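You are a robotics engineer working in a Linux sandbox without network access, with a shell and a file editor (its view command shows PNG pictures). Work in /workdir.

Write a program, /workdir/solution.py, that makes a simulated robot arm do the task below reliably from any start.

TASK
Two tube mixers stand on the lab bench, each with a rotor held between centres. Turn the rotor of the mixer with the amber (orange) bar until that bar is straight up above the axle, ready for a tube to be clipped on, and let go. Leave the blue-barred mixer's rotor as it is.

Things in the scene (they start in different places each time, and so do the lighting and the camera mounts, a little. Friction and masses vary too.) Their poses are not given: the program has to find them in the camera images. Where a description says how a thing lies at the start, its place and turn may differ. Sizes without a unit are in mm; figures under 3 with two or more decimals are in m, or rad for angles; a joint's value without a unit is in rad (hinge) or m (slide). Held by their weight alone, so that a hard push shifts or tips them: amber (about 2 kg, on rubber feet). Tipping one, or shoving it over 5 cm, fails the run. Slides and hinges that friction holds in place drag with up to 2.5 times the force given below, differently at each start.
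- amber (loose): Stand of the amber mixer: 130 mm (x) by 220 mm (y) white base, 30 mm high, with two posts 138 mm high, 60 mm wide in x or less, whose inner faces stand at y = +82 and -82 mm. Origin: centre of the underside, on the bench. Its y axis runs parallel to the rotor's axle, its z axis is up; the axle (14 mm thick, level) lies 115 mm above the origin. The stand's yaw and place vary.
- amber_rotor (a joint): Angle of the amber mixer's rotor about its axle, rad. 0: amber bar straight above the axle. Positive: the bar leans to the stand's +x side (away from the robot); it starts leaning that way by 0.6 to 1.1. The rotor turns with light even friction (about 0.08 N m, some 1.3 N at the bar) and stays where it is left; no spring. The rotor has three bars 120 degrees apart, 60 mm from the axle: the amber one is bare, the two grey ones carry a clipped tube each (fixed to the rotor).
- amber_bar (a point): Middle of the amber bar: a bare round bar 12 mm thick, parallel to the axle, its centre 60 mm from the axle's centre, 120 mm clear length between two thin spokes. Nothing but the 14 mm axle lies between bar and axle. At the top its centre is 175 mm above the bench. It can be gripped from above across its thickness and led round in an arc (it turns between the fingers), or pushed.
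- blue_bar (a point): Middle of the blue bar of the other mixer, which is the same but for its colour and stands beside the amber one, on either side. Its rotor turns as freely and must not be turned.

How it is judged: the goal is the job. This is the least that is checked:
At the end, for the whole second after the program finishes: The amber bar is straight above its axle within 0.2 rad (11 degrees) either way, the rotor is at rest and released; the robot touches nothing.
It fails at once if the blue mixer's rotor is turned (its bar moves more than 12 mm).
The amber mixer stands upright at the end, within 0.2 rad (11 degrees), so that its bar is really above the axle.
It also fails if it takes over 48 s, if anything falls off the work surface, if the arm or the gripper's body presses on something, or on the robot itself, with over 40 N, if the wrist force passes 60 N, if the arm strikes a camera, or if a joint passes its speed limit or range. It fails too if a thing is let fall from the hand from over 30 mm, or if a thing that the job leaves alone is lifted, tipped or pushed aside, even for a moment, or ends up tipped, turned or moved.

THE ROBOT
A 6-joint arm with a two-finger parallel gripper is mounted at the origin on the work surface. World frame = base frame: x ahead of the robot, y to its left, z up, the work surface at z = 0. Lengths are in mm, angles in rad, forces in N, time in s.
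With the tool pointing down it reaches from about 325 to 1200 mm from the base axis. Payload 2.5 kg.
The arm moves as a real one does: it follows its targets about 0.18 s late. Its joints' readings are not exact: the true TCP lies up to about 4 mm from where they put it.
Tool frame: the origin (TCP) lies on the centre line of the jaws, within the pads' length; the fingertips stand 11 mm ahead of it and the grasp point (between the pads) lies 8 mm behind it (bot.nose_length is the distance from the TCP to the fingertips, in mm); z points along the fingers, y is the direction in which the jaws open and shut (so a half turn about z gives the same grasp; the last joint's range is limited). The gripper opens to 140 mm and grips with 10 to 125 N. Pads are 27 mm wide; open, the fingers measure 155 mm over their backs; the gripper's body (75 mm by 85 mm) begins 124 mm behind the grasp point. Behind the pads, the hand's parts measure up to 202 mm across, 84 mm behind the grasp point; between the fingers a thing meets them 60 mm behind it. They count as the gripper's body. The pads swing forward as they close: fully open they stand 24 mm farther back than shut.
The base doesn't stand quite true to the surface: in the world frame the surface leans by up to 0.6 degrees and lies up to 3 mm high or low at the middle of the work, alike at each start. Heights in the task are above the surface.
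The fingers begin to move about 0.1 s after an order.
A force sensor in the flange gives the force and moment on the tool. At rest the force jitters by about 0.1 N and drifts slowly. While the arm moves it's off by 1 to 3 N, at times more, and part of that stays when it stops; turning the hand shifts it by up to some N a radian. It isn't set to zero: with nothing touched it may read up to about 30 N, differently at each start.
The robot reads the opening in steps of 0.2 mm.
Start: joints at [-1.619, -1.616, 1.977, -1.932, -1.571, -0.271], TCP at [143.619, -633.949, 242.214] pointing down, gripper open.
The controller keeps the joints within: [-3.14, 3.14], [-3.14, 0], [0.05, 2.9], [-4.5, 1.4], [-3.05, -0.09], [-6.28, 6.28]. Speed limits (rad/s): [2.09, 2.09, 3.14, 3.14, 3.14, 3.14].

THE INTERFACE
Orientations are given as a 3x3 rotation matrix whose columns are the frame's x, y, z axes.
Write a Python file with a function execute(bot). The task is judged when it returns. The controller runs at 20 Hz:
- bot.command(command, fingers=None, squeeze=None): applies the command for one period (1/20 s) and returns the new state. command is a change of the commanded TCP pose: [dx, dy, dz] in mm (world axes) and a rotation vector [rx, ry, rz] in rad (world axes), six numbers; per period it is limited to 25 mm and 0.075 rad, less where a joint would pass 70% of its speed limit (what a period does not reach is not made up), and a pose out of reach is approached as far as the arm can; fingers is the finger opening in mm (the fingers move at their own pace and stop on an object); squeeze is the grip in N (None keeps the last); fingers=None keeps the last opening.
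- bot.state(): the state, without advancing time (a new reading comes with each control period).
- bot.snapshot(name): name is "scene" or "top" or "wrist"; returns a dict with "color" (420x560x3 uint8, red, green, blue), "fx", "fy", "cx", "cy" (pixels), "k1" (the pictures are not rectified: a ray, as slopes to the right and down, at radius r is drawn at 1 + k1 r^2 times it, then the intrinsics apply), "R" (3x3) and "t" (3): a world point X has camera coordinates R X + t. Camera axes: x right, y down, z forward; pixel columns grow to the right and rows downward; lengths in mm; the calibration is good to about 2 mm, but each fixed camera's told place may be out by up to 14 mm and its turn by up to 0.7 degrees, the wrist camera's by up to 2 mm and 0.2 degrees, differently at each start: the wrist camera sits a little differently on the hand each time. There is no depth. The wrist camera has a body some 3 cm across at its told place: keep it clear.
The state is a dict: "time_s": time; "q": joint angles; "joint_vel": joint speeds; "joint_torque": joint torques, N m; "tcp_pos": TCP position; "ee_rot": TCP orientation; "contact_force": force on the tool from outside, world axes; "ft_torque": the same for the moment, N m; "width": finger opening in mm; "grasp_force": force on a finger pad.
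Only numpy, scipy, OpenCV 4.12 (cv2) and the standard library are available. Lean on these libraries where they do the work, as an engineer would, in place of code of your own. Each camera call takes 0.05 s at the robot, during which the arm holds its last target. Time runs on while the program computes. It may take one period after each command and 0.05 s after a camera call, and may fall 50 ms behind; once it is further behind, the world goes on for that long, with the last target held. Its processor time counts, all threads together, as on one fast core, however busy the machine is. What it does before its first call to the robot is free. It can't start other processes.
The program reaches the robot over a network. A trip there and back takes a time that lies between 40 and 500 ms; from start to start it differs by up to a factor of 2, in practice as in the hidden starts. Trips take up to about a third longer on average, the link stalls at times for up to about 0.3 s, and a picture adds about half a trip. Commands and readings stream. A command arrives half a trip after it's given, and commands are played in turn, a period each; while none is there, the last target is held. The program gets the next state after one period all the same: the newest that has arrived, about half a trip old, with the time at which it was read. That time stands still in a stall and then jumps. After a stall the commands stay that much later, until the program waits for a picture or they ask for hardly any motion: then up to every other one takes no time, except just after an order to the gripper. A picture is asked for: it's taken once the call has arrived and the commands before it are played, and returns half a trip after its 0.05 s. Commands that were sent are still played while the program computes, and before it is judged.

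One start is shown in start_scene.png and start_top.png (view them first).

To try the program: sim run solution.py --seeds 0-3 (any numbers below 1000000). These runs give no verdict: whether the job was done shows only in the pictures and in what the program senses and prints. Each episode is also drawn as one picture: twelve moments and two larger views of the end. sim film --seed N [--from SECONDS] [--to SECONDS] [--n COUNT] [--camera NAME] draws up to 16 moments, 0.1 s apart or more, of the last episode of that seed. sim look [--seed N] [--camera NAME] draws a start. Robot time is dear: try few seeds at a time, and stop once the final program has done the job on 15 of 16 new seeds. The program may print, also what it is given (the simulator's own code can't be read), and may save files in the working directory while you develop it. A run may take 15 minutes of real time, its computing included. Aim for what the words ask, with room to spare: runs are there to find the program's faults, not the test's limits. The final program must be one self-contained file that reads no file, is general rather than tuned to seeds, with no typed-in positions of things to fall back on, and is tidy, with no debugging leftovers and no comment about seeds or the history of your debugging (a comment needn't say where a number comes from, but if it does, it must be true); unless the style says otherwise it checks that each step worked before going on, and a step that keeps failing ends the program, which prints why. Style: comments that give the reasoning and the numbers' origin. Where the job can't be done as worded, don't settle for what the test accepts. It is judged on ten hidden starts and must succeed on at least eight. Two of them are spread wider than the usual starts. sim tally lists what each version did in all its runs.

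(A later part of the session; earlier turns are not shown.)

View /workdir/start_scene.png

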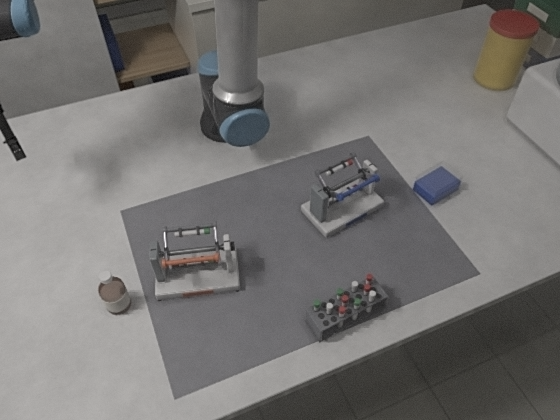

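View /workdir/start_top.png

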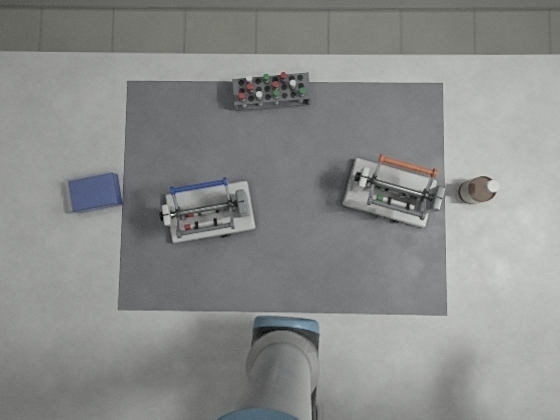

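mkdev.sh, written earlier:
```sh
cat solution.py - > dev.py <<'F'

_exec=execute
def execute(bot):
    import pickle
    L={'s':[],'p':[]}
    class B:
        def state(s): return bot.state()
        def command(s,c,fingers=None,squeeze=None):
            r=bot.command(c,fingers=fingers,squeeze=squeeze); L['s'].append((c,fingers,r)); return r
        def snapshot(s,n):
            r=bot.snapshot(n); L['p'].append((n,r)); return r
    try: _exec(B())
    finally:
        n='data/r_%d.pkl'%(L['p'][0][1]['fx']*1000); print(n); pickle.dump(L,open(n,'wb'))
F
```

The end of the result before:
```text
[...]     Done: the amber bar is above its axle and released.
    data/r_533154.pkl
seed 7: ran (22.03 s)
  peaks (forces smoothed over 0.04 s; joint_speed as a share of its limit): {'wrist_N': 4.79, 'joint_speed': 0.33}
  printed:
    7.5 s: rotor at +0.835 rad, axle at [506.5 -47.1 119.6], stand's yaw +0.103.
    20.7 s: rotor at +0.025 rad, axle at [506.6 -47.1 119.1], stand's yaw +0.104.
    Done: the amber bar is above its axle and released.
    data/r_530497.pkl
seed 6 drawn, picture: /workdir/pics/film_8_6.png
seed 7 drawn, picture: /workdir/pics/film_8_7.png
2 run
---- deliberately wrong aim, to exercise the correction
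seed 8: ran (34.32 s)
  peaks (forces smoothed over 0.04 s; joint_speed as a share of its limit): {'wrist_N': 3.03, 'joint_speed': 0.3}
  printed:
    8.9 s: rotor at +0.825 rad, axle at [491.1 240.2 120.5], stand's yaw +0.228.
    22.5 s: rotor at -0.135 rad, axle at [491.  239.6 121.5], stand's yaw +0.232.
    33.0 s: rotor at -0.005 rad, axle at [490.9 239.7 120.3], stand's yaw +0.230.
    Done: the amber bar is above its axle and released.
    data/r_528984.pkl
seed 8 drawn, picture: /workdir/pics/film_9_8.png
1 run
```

```bash
cd /workdir; sim run solution.py --seeds 100-105
```

```text
seed 100: ran (21.17 s)
  peaks (forces smoothed over 0.04 s; joint_speed as a share of its limit): {'wrist_N': 4.6, 'joint_speed': 0.31}
  printed:
    8.1 s: rotor at +0.680 rad, axle at [566.4 157.6 119.4], stand's yaw -0.648.
    19.8 s: rotor at -0.000 rad, axle at [566.6 157.7 118.5], stand's yaw -0.646.
    Done: the amber bar is above its axle and released.
seed 101: ran (20.44 s)
  peaks (forces smoothed over 0.04 s; joint_speed as a share of its limit): {'wrist_N': 4.07, 'joint_speed': 0.29}
  printed:
    7.0 s: rotor at +0.690 rad, axle at [ 553.6 -150.8  119.5], stand's yaw +0.448.
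    19.1 s: rotor at +0.010 rad, axle at [ 553.5 -150.4  117.3], stand's yaw +0.453.
    Done: the amber bar is above its axle and released.
seed 102: ran (23.36 s)
  peaks (forces smoothed over 0.04 s; joint_speed as a share of its limit): {'wrist_N': 3.5, 'joint_speed': 0.3}
  printed:
    9.3 s: rotor at +0.710 rad, axle at [492.2 191.7 119.3], stand's yaw +0.260.
    22.0 s: rotor at +0.015 rad, axle at [492.3 190.9 118.9], stand's yaw +0.259.
    Done: the amber bar is above its axle and released.
seed 103: ran (21.05 s)
  peaks (forces smoothed over 0.04 s; joint_speed as a share of its limit): {'wrist_N': 3.6, 'joint_speed': 0.32}
  printed:
    6.9 s: rotor at +0.810 rad, axle at [ 511.8 -304.8  115.9], stand's yaw -0.339.
    19.7 s: rotor at -0.005 rad, axle at [ 511.7 -304.6  115.4], stand's yaw -0.338.
    Done: the amber bar is above its axle and released.
seed 104: ran (24.13 s)
  peaks (forces smoothed over 0.04 s; joint_speed as a share of its limit): {'wrist_N': 4.35, 'joint_speed': 0.31}
  printed:
    8.8 s: rotor at +1.015 rad, axle at [514.2 182.2 120.9], stand's yaw -0.063.
    22.7 s: rotor at +0.015 rad, axle at [514.2 181.8 121.1], stand's yaw -0.062.
    Done: the amber bar is above its axle and released.
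seed 105: ran (23.52 s)
  peaks (forces smoothed over 0.04 s; joint_speed as a share of its limit): {'wrist_N': 3.49, 'joint_speed': 0.3}
  printed:
    8.9 s: rotor at +0.740 rad, axle at [612.5 181.7 121.5], stand's yaw -0.163.
    22.1 s: rotor at -0.010 rad, axle at [612.2 181.8 120.4], stand's yaw -0.159.
    Done: the amber bar is above its axle and released.
seed 100 drawn, picture: /workdir/pics/film_15_100.png
seed 101 drawn, picture: /workdir/pics/film_15_101.png
seed 102 drawn, picture: /workdir/pics/film_15_102.png
seed 103 drawn, picture: /workdir/pics/film_15_103.png
seed 104 drawn, picture: /workdir/pics/film_15_104.png
seed 105 drawn, picture: /workdir/pics/film_15_105.png
6 run
```

View /workdir/pics/film_15_104.png

```bash
cd /workdir; f=$(sim film --seed 104 --from 10 --to 20 --n 12 --camera wrist | grep -o '/workdir.*png'); cp $f m.png
```

View /workdir/m.png

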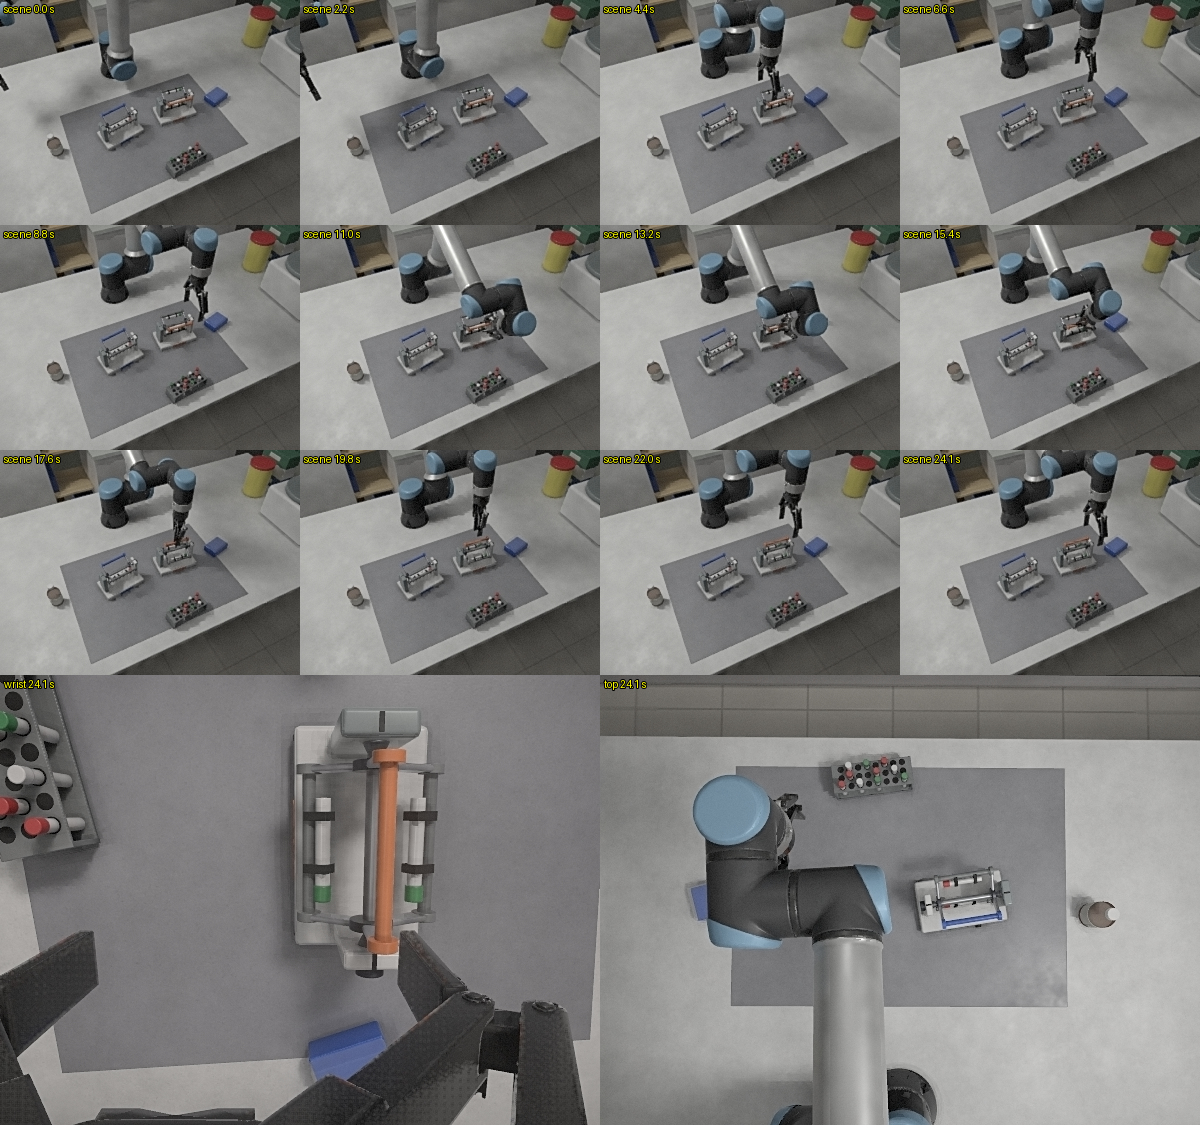

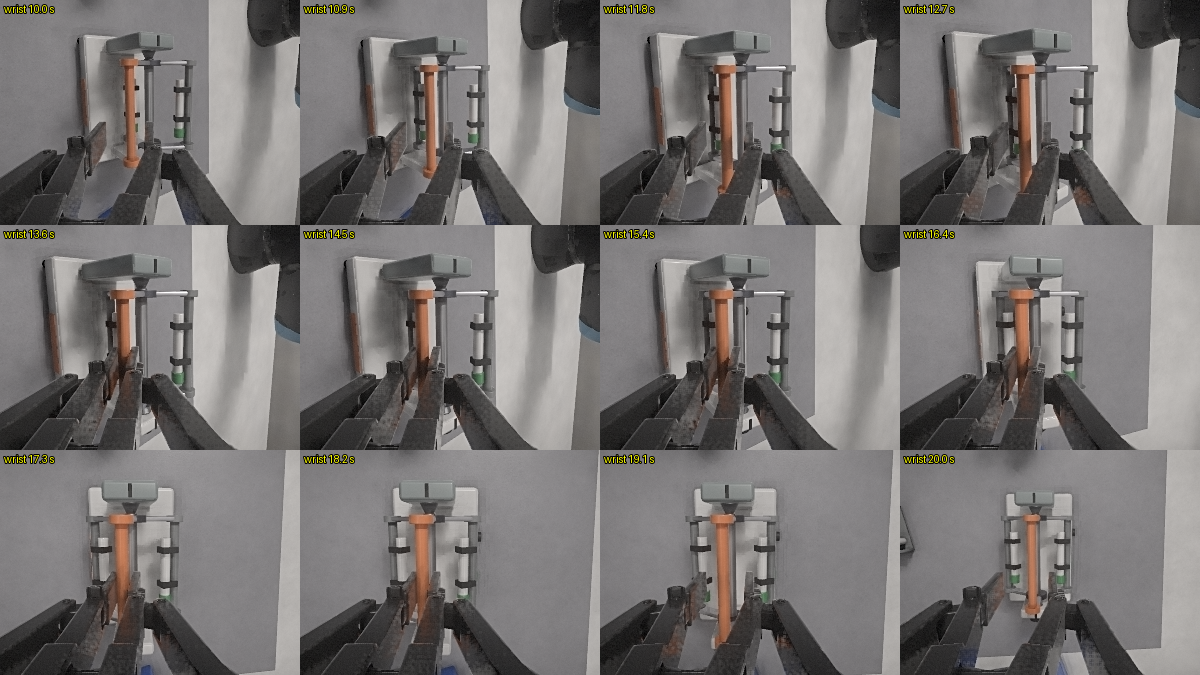

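```bash
cd /workdir; sim run solution.py --seeds 106-110 | grep -v drawn; sim run solution.py --seeds 111-115 | grep -v drawn; sim tally
python3 - <<'E'
import cv2,glob,numpy as np
T=[]
for s in range(100,116):
    im=[i for i in map(cv2.imread,sorted(glob.glob(f'pics/film_*_{s}.png'))) if i.shape[0]>1000][0]
    t=np.hstack([np.vstack([im[:225,:300],im[450:675,900:]]),im[675:,230:480]]); cv2.putText(t,str(s),(305,440),0,.8,(0,255,255),2); T.append(t)
cv2.imwrite('m.png',np.vstack([np.hstack(T[i:i+4]) for i in range(0,16,4)]))
E
```

View /workdir/m.png

```text
seed 106: ran (19.91 s)
  peaks (forces smoothed over 0.04 s; joint_speed as a share of its limit): {'wrist_N': 4.98, 'joint_speed': 0.3}
  printed:
    7.0 s: rotor at +0.620 rad, axle at [ 656.5 -220.6  119.4], stand's yaw +0.283.
    18.6 s: rotor at +0.025 rad, axle at [ 655.7 -217.5  119.5], stand's yaw +0.283.
    Done: the amber bar is above its axle and released.
seed 107: ran (22.84 s)
  peaks (forces smoothed over 0.04 s; joint_speed as a share of its limit): {'wrist_N': 5.95, 'joint_speed': 0.32}
  printed:
    8.1 s: rotor at +0.995 rad, axle at [654.3  80.9 119.7], stand's yaw -0.177.
    21.5 s: rotor at +0.015 rad, axle at [654.3  80.5 120. ], stand's yaw -0.176.
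    Done: the amber bar is above its axle and released.
seed 108: ran (23.59 s)
  peaks (forces smoothed over 0.04 s; joint_speed as a share of its limit): {'wrist_N': 5.35, 'joint_speed': 0.31}
  printed:
    8.9 s: rotor at +0.910 rad, axle at [541.7 263.9 120.1], stand's yaw -0.078.
    22.2 s: rotor at +0.015 rad, axle at [541.8 263.6 120. ], stand's yaw -0.076.
    Done: the amber bar is above its axle and released.
seed 109: ran (23.1 s)
  peaks (forces smoothed over 0.04 s; joint_speed as a share of its limit): {'wrist_N': 5.17, 'joint_speed': 0.34}
  printed:
    7.6 s: rotor at +1.090 rad, axle at [ 501.5 -100.9  118.8], stand's yaw +0.177.
    21.7 s: rotor at -0.020 rad, axle at [ 501.6 -101.3  118.1], stand's yaw +0.179.
    Done: the amber bar is above its axle and released.
seed 110: ran (21.08 s)
  peaks (forces smoothed over 0.04 s; joint_speed as a share of its limit): {'wrist_N': 2.66, 'joint_speed': 0.29}
  printed:
    7.3 s: rotor at +0.810 rad, axle at [573.  -94.1 120.5], stand's yaw +0.487.
    19.7 s: rotor at +0.010 rad, axle at [573.3 -94.3 119. ], stand's yaw +0.487.
    Done: the amber bar is above its axle and released.
5 run
seed 111: ran (22.15 s)
  peaks (forces smoothed over 0.04 s; joint_speed as a share of its limit): {'wrist_N': 3.35, 'joint_speed': 0.28}
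  printed:
    8.3 s: rotor at +0.685 rad, axle at [433.3  60.  120.5], stand's yaw -0.272.
    20.8 s: rotor at -0.000 rad, axle at [433.4  59.8 118.3], stand's yaw -0.271.
    Done: the amber bar is above its axle and released.
seed 112: ran (23.45 s)
  peaks (forces smoothed over 0.04 s; joint_speed as a share of its limit): {'wrist_N': 5.57, 'joint_speed': 0.3}
  printed:
    8.7 s: rotor at +0.960 rad, axle at [482.5 199.1 120.2], stand's yaw -0.354.
    22.1 s: rotor at +0.005 rad, axle at [482.  199.  118.9], stand's yaw -0.353.
    Done: the amber bar is above its axle and released.
seed 113: ran (24.83 s)
  peaks (forces smoothed over 0.04 s; joint_speed as a share of its limit): {'wrist_N': 2.68, 'joint_speed': 0.32}
  printed:
    9.2 s: rotor at +0.940 rad, axle at [516.2 151.3 120.5], stand's yaw +0.446.
    23.5 s: rotor at -0.005 rad, axle at [516.3 151.2 119.8], stand's yaw +0.446.
    Done: the amber bar is above its axle and released.
seed 114: ran (20.57 s)
  peaks (forces smoothed over 0.04 s; joint_speed as a share of its limit): {'wrist_N': 3.25, 'joint_speed': 0.33}
  printed:
    6.9 s: rotor at +0.645 rad, axle at [ 562.1 -282.1  117. ], stand's yaw -0.367.
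    19.2 s: rotor at +0.015 rad, axle at [ 561.9 -282.5  115.8], stand's yaw -0.366.
    Done: the amber bar is above its axle and released.
seed 115: ran (21.53 s)
  peaks (forces smoothed over 0.04 s; joint_speed as a share of its limit): {'wrist_N': 5.7, 'joint_speed': 0.3}
  printed:
    7.1 s: rotor at +0.810 rad, axle at [ 569.7 -262.7  115.5], stand's yaw +0.217.
    20.2 s: rotor at +0.030 rad, axle at [ 569.5 -262.8  115.2], stand's yaw +0.217.
    Done: the amber bar is above its axle and released.
5 run
version 1, probe0.py: 1 runs, on seeds 0; peak wrist force 0 N, highest fall 0 mm, largest shift of a thing to be left alone 0 mm
version 2, probe1.py: 3 runs, on seeds 1-3; peak wrist force 2 N, highest fall 0 mm, largest shift of a thing to be left alone 0 mm
version 3, dev.py: 2 runs, on seeds 4-5; peak wrist force 5 N, highest fall 0 mm, largest shift of a thing to be left alone 0 mm
version 4, dev.py: 2 runs, on seeds 6-7; peak wrist force 5 N, highest fall 0 mm, largest shift of a thing to be left alone 0 mm
version 5, dev_bias.py: 1 runs, on seeds 8; peak wrist force 3 N, highest fall 0 mm, largest shift of a thing to be left alone 0 mm
version 6, solution.py as it stands: 16 runs, on seeds 100-115; peak wrist force 6 N, highest fall 0 mm, largest shift of a thing to be left alone 0 mm
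```

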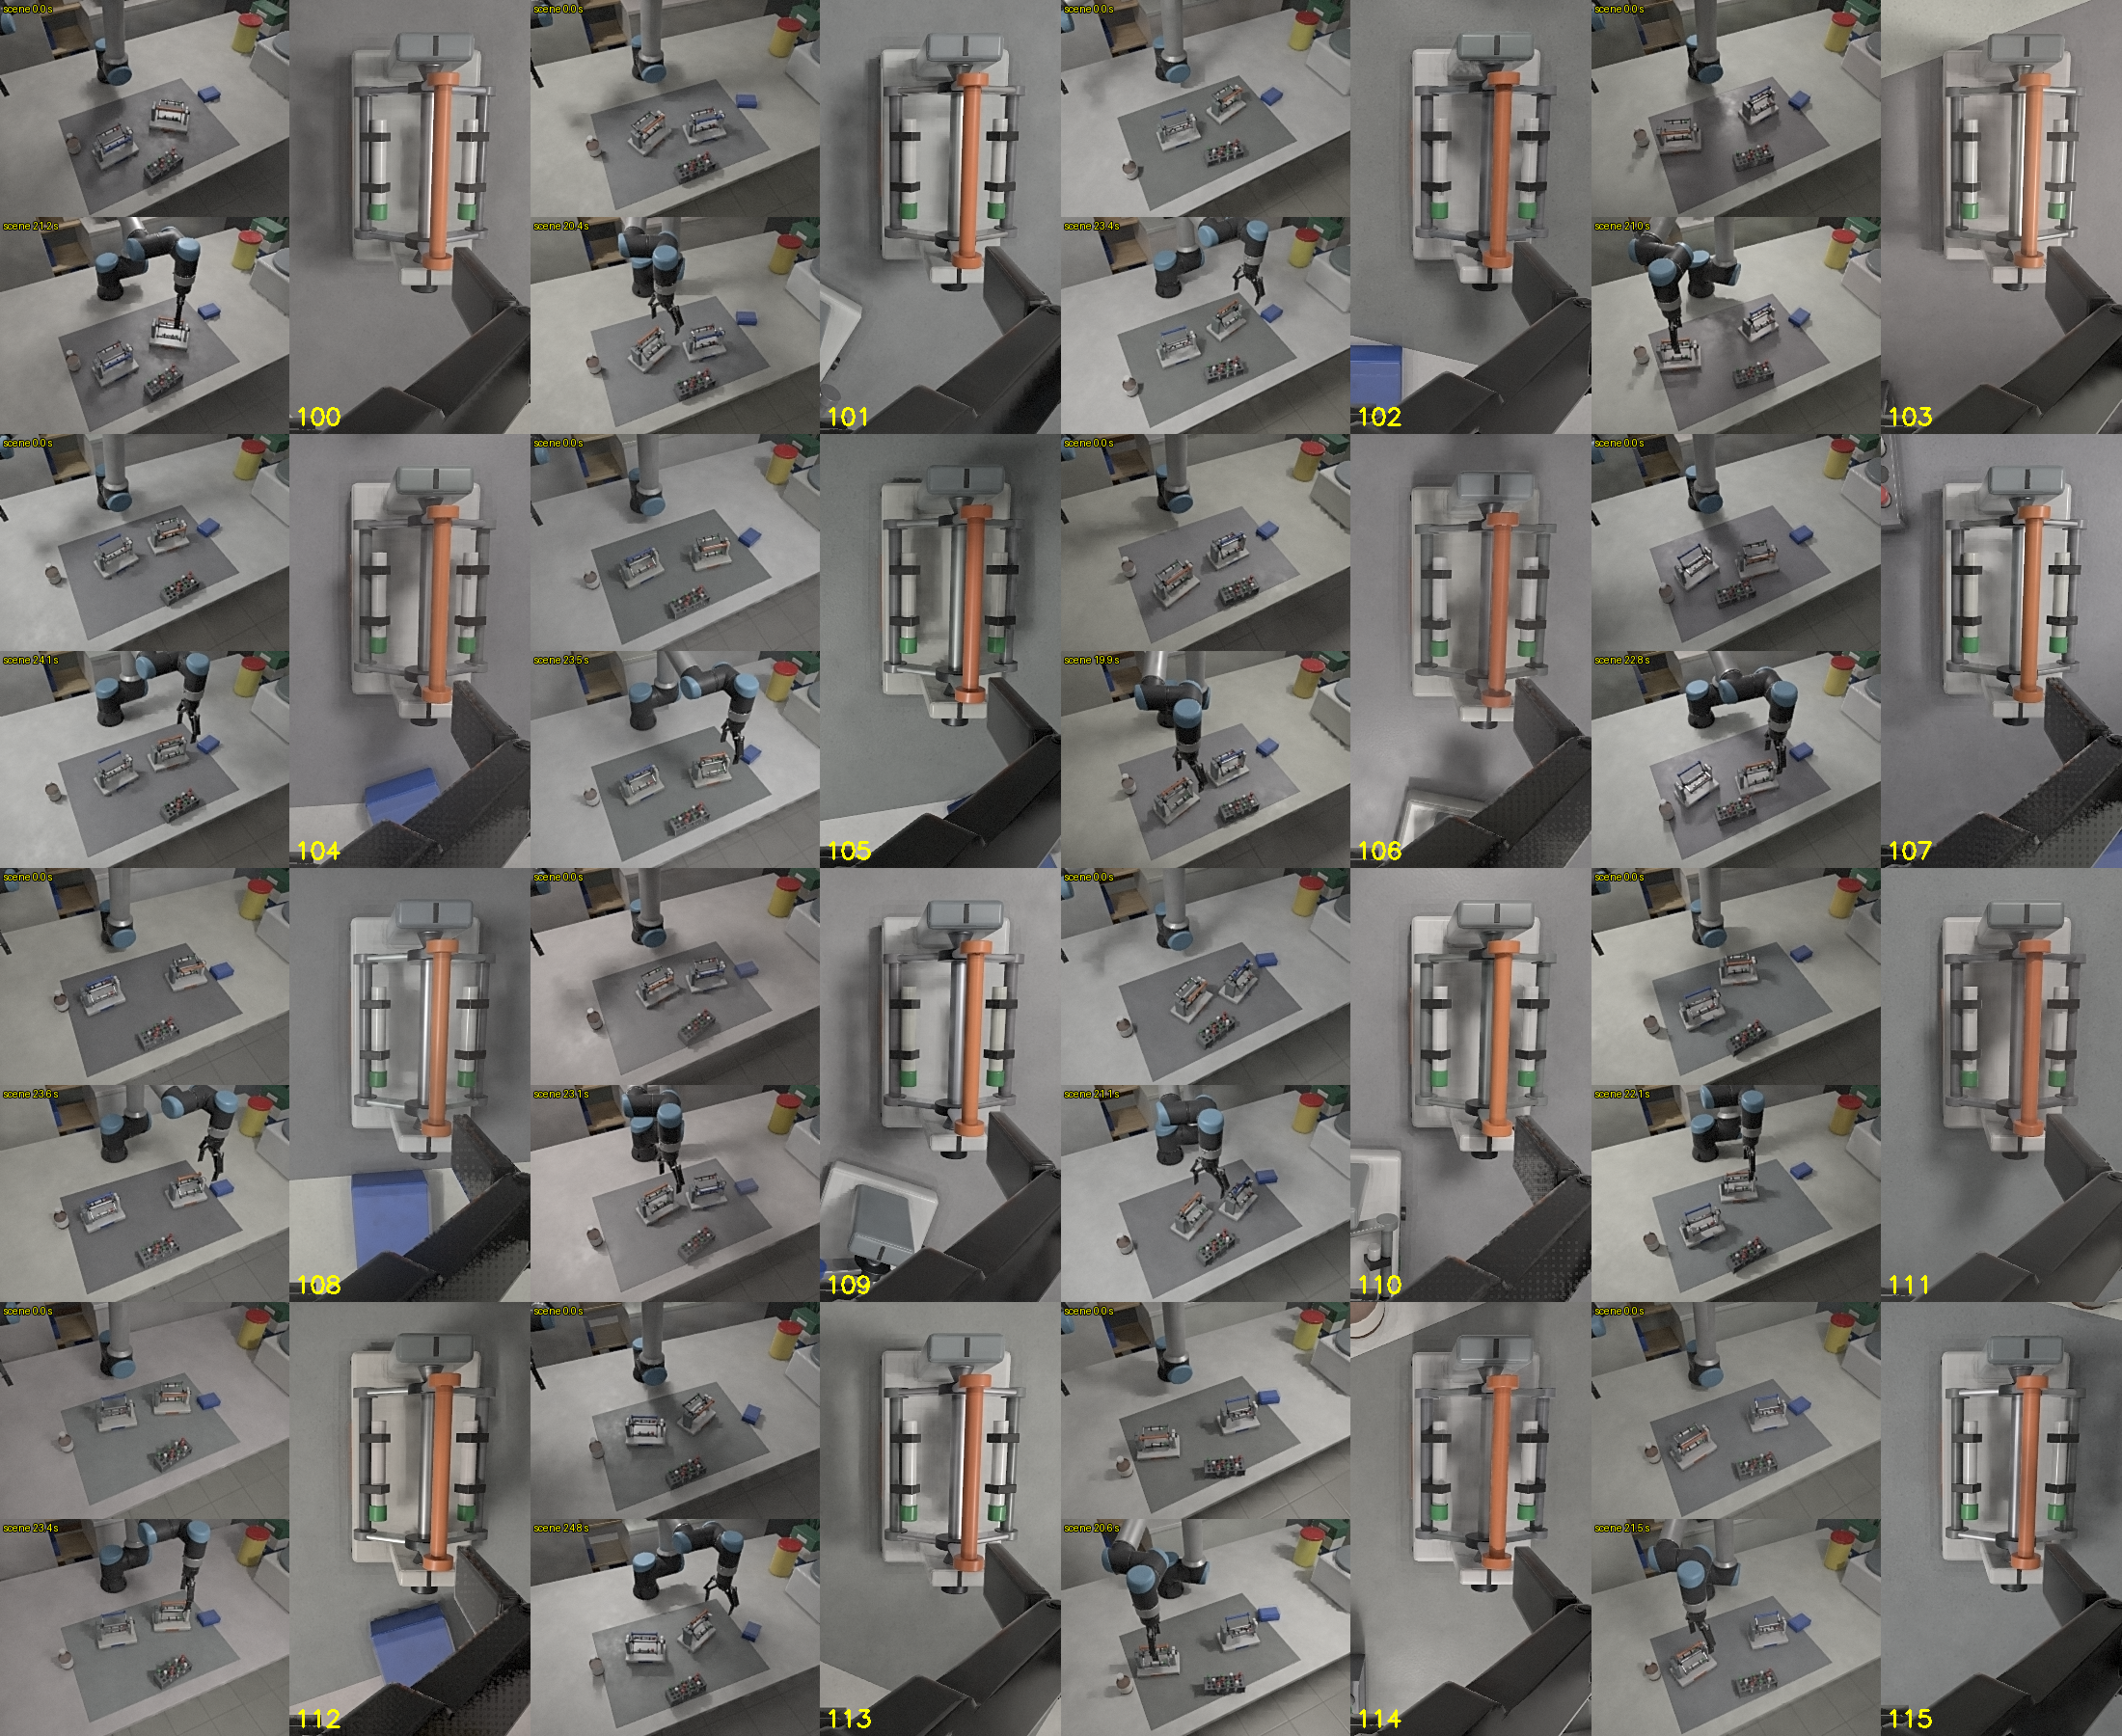

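```bash
cd /workdir; python3 - <<'E'
import cv2,glob,numpy as np
rows=[]
for s in range(100,116):
    im=[i for i in map(cv2.imread,sorted(glob.glob(f'pics/film_*_{s}.png'))) if i.shape[0]>1000][0][690:,:600]
    h=cv2.cvtColor(im,cv2.COLOR_BGR2HSV); o=[];ms=[im]
    for lo in((5,90,50),(4,75,50),(4,60,50)):
        m=cv2.morphologyEx(cv2.inRange(h,lo,(20,255,255)),cv2.MORPH_CLOSE,np.ones((3,3),np.uint8)); c=max(cv2.findContours(m,0,1)[0],key=cv2.contourArea); o.append((cv2.boundingRect(c)[2:],cv2.contourArea(c))); ms.append(cv2.cvtColor(m,8))
    k=np.zeros_like(m); cv2.drawContours(k,[c],0,255,-1); k=cv2.erode(k,np.ones((5,5)))
    print(s,np.percentile(h[k>0],[2,50],axis=0).T.round().ravel(),'bg S',np.percentile(h[...,1][h[...,2]>60],90),o)
    if s in(103,106,107): rows.append(np.hstack(ms))
cv2.imwrite('m.png',np.vstack(rows))
E
```

View /workdir/m.png

```text
100 [  9.  10. 102. 130. 110. 184.] bg S 17.0 [((38, 206), 3573.5), ((38, 207), 3768.0), ((40, 209), 3959.0)]
101 [  9.   9. 113. 142. 105. 186.] bg S 13.0 [((38, 205), 3578.0), ((39, 207), 3722.5), ((39, 207), 3879.5)]
102 [  9.   9. 121. 144.  84. 164.] bg S 10.0 [((40, 206), 3712.5), ((40, 207), 3933.0), ((40, 208), 4144.0)]
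103 [  9.  10.  89. 117. 113. 189.] bg S 18.0 [((37, 203), 3269.0), ((38, 204), 3566.5), ((41, 204), 3815.5)]
104 [  9.  10. 111. 134. 112. 174.] bg S 11.0 [((38, 207), 3640.5), ((40, 209), 3901.0), ((40, 209), 4123.5)]
105 [  8.   9.  94. 141.  93. 157.] bg S 13.0 [((40, 208), 3926.0), ((41, 209), 4143.0), ((42, 209), 4306.5)]
106 [  7.   9. 103. 132.  99. 161.] bg S 19.0 [((37, 204), 3480.0), ((38, 205), 3718.0), ((39, 205), 3969.5)]
107 [  9.  10. 105. 140. 104. 171.] bg S 18.0 [((38, 206), 3571.5), ((39, 207), 3696.5), ((40, 207), 3844.0)]
108 [ 10.  10.  93. 121. 119. 171.] bg S 14.0 [((37, 207), 3534.0), ((40, 208), 3756.0), ((40, 209), 3972.5)]
109 [  9.  10. 115. 141. 101. 192.] bg S 13.0 [((38, 205), 3557.5), ((39, 205), 3702.5), ((40, 205), 3875.5)]
110 [ 10.  10. 119. 143. 122. 197.] bg S 11.0 [((40, 205), 3840.5), ((41, 206), 4047.5), ((41, 207), 4205.5)]
111 [  8.   9. 108. 136.  99. 168.] bg S 18.0 [((37, 207), 3602.5), ((38, 207), 3877.0), ((41, 209), 4144.5)]
112 [  9.  10. 102. 145. 100. 171.] bg S 21.0 [((41, 208), 3995.0), ((41, 208), 4141.5), ((42, 210), 4344.0)]
113 [  8.   9.  99. 141. 104. 171.] bg S 15.0 [((39, 205), 3594.5), ((41, 207), 3729.0), ((41, 207), 3891.5)]
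114 [  9.   9. 120. 145. 104. 180.] bg S 13.0 [((39, 204), 3658.0), ((40, 205), 3854.5), ((40, 205), 4101.0)]
115 [  9.   9. 108. 137. 116. 166.] bg S 13.0 [((39, 204), 3566.5), ((41, 205), 3785.5), ((41, 205), 3957.0)]
```

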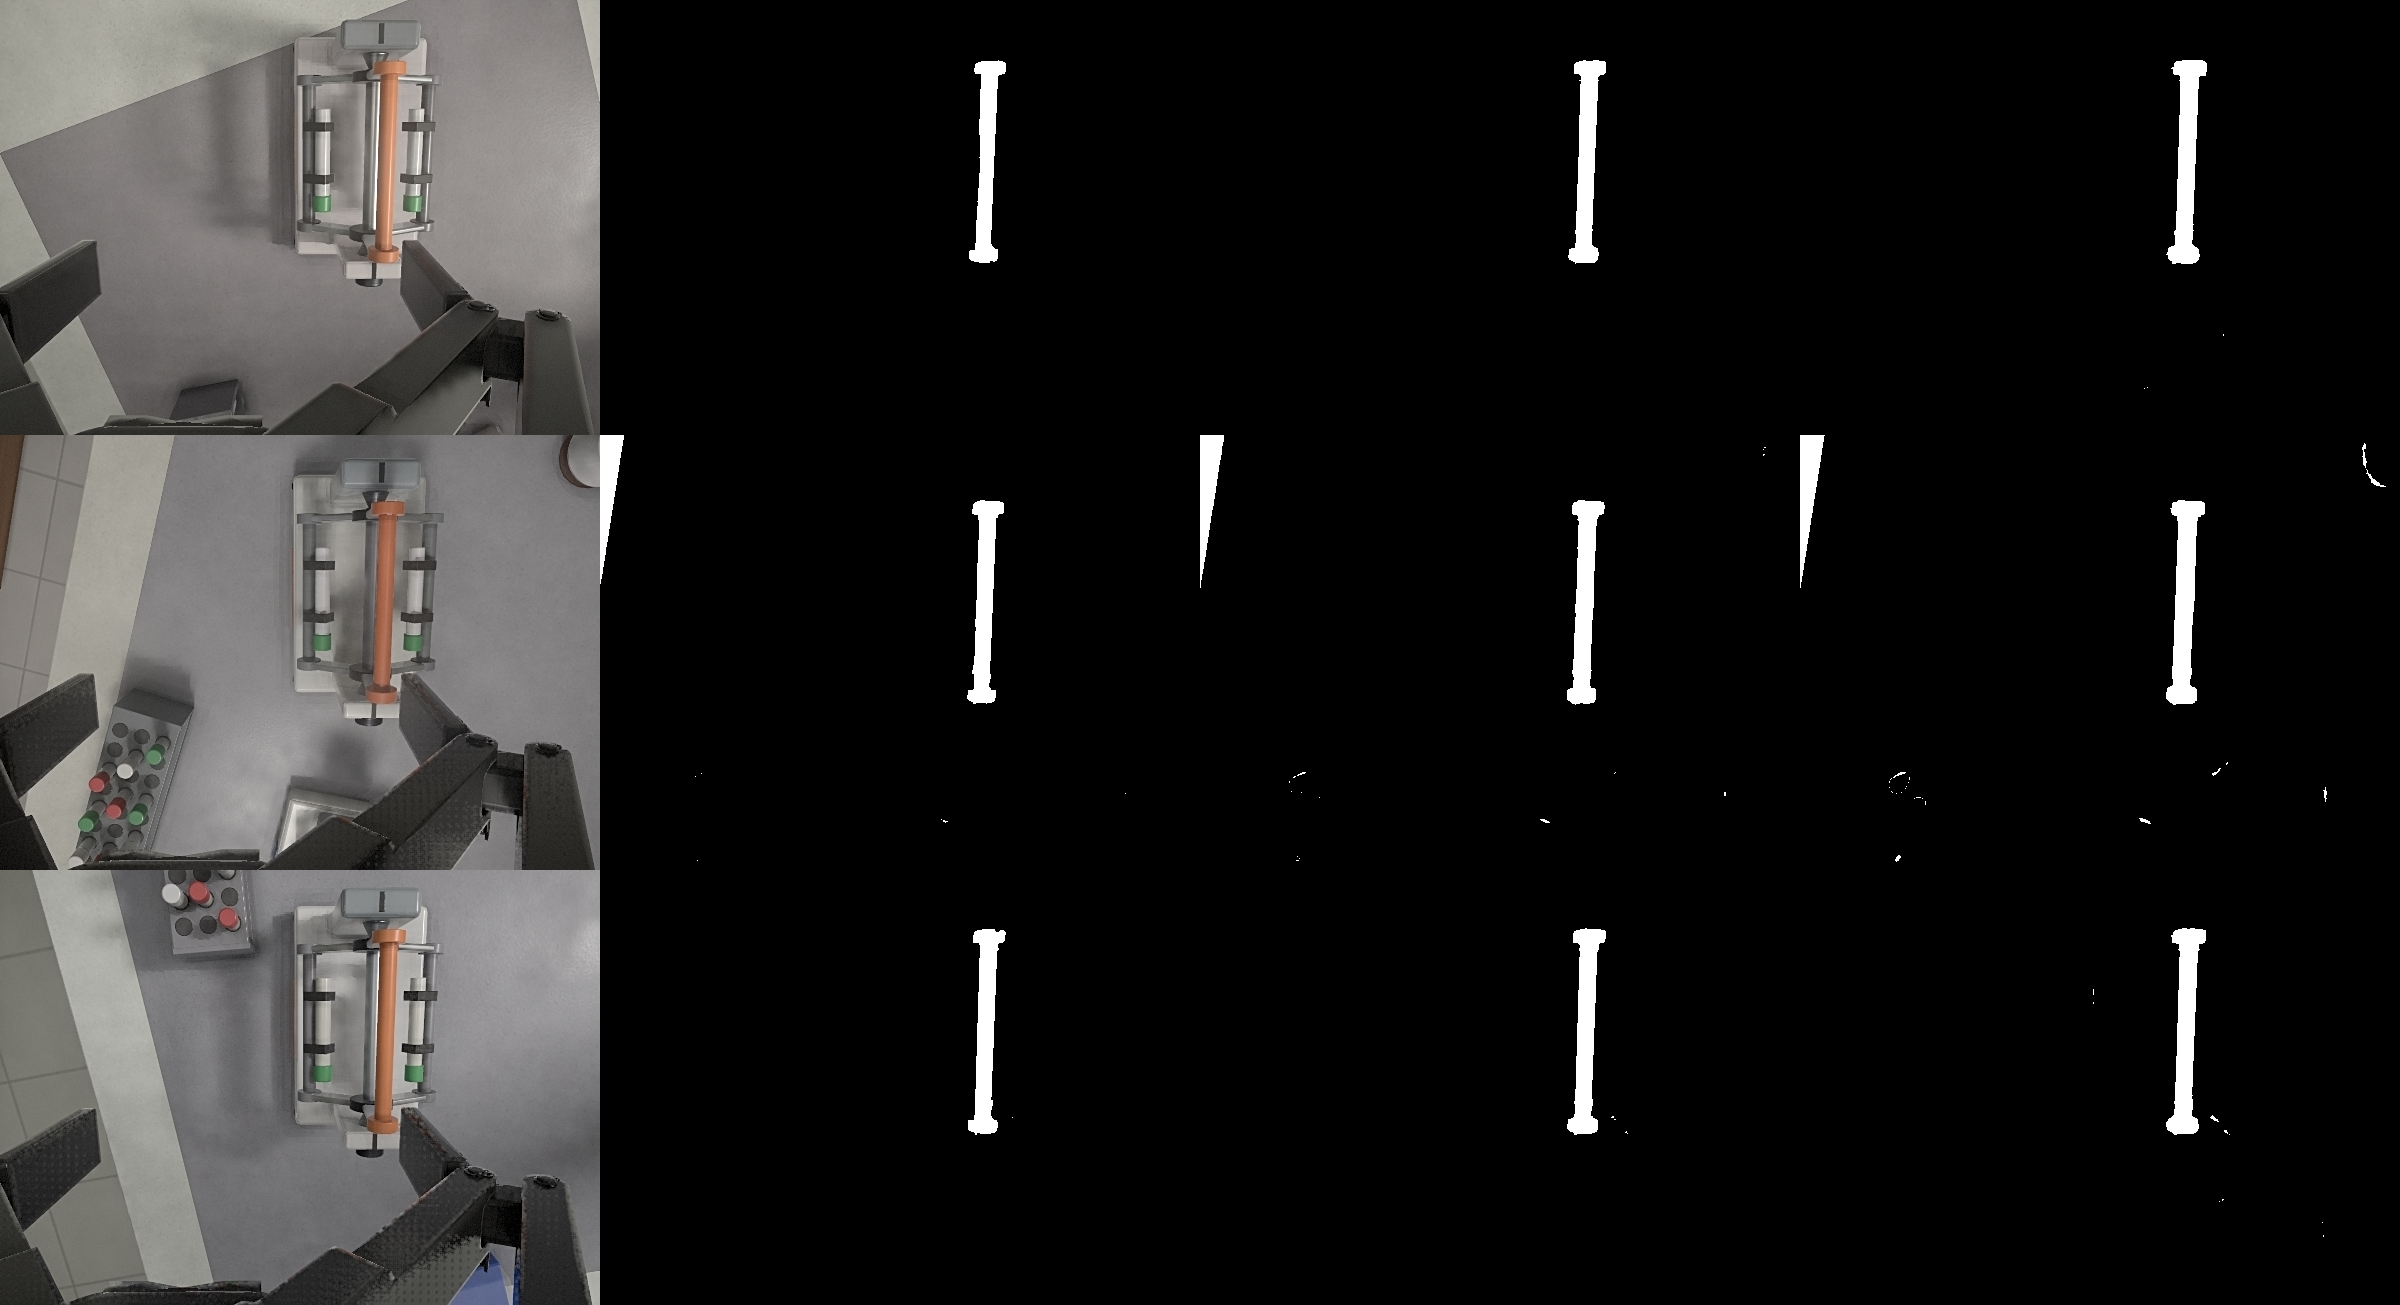

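```bash
cd /workdir; f=$(sim film --seed 106 --from 0 --to 19.8 --n 2 --camera scene | grep -o '/workdir.*png'); python3 - $f <<'E'
import cv2,sys,numpy as np
im=cv2.imread(sys.argv[1]); h=im.shape[0]; w=h*4//3; print(im.shape); k=w/300
a,b=[im[int(150*k):int(178*k),o+int(92*k):o+int(146*k)] for o in(0,w)]
g=[cv2.cvtColor(x,6).astype(np.float32) for x in(a,b)]
m=np.zeros(a.shape[:2],np.uint8); m[int(12*k):,:int(34*k)]=1
print('base shift px',cv2.findTransformECC(*g,np.eye(2,3,dtype=np.float32),cv2.MOTION_TRANSLATION,(3,100,1e-6),m,1)[1][:,2],'mm/px ~',1370/(501*w/560))
cv2.imwrite('m.png',cv2.resize(np.hstack([a,b]),None,fx=10/k,fy=10/k,interpolation=cv2.INTER_CUBIC))
E
mkdir -p scratch; mv probe*.py off*.py soldbg.py dev*.py showlog.py mkdev.sh data scratch/; rm -rf m2.png __pycache__; sim tally | tail -1
```

View /workdir/m.png

```text
(450, 1200, 3)
base shift px [0.39832234 0.7660838 ] mm/px ~ 2.552228875582169
version 6, solution.py as it stands: 16 runs, on seeds 100-115; peak wrist force 6 N, highest fall 0 mm, largest shift of a thing to be left alone 0 mm
```

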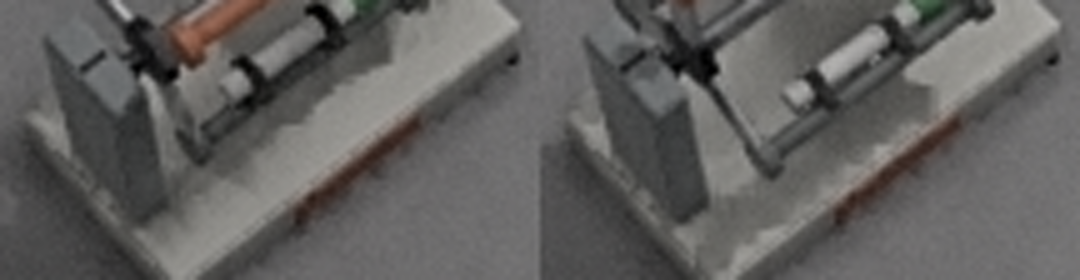

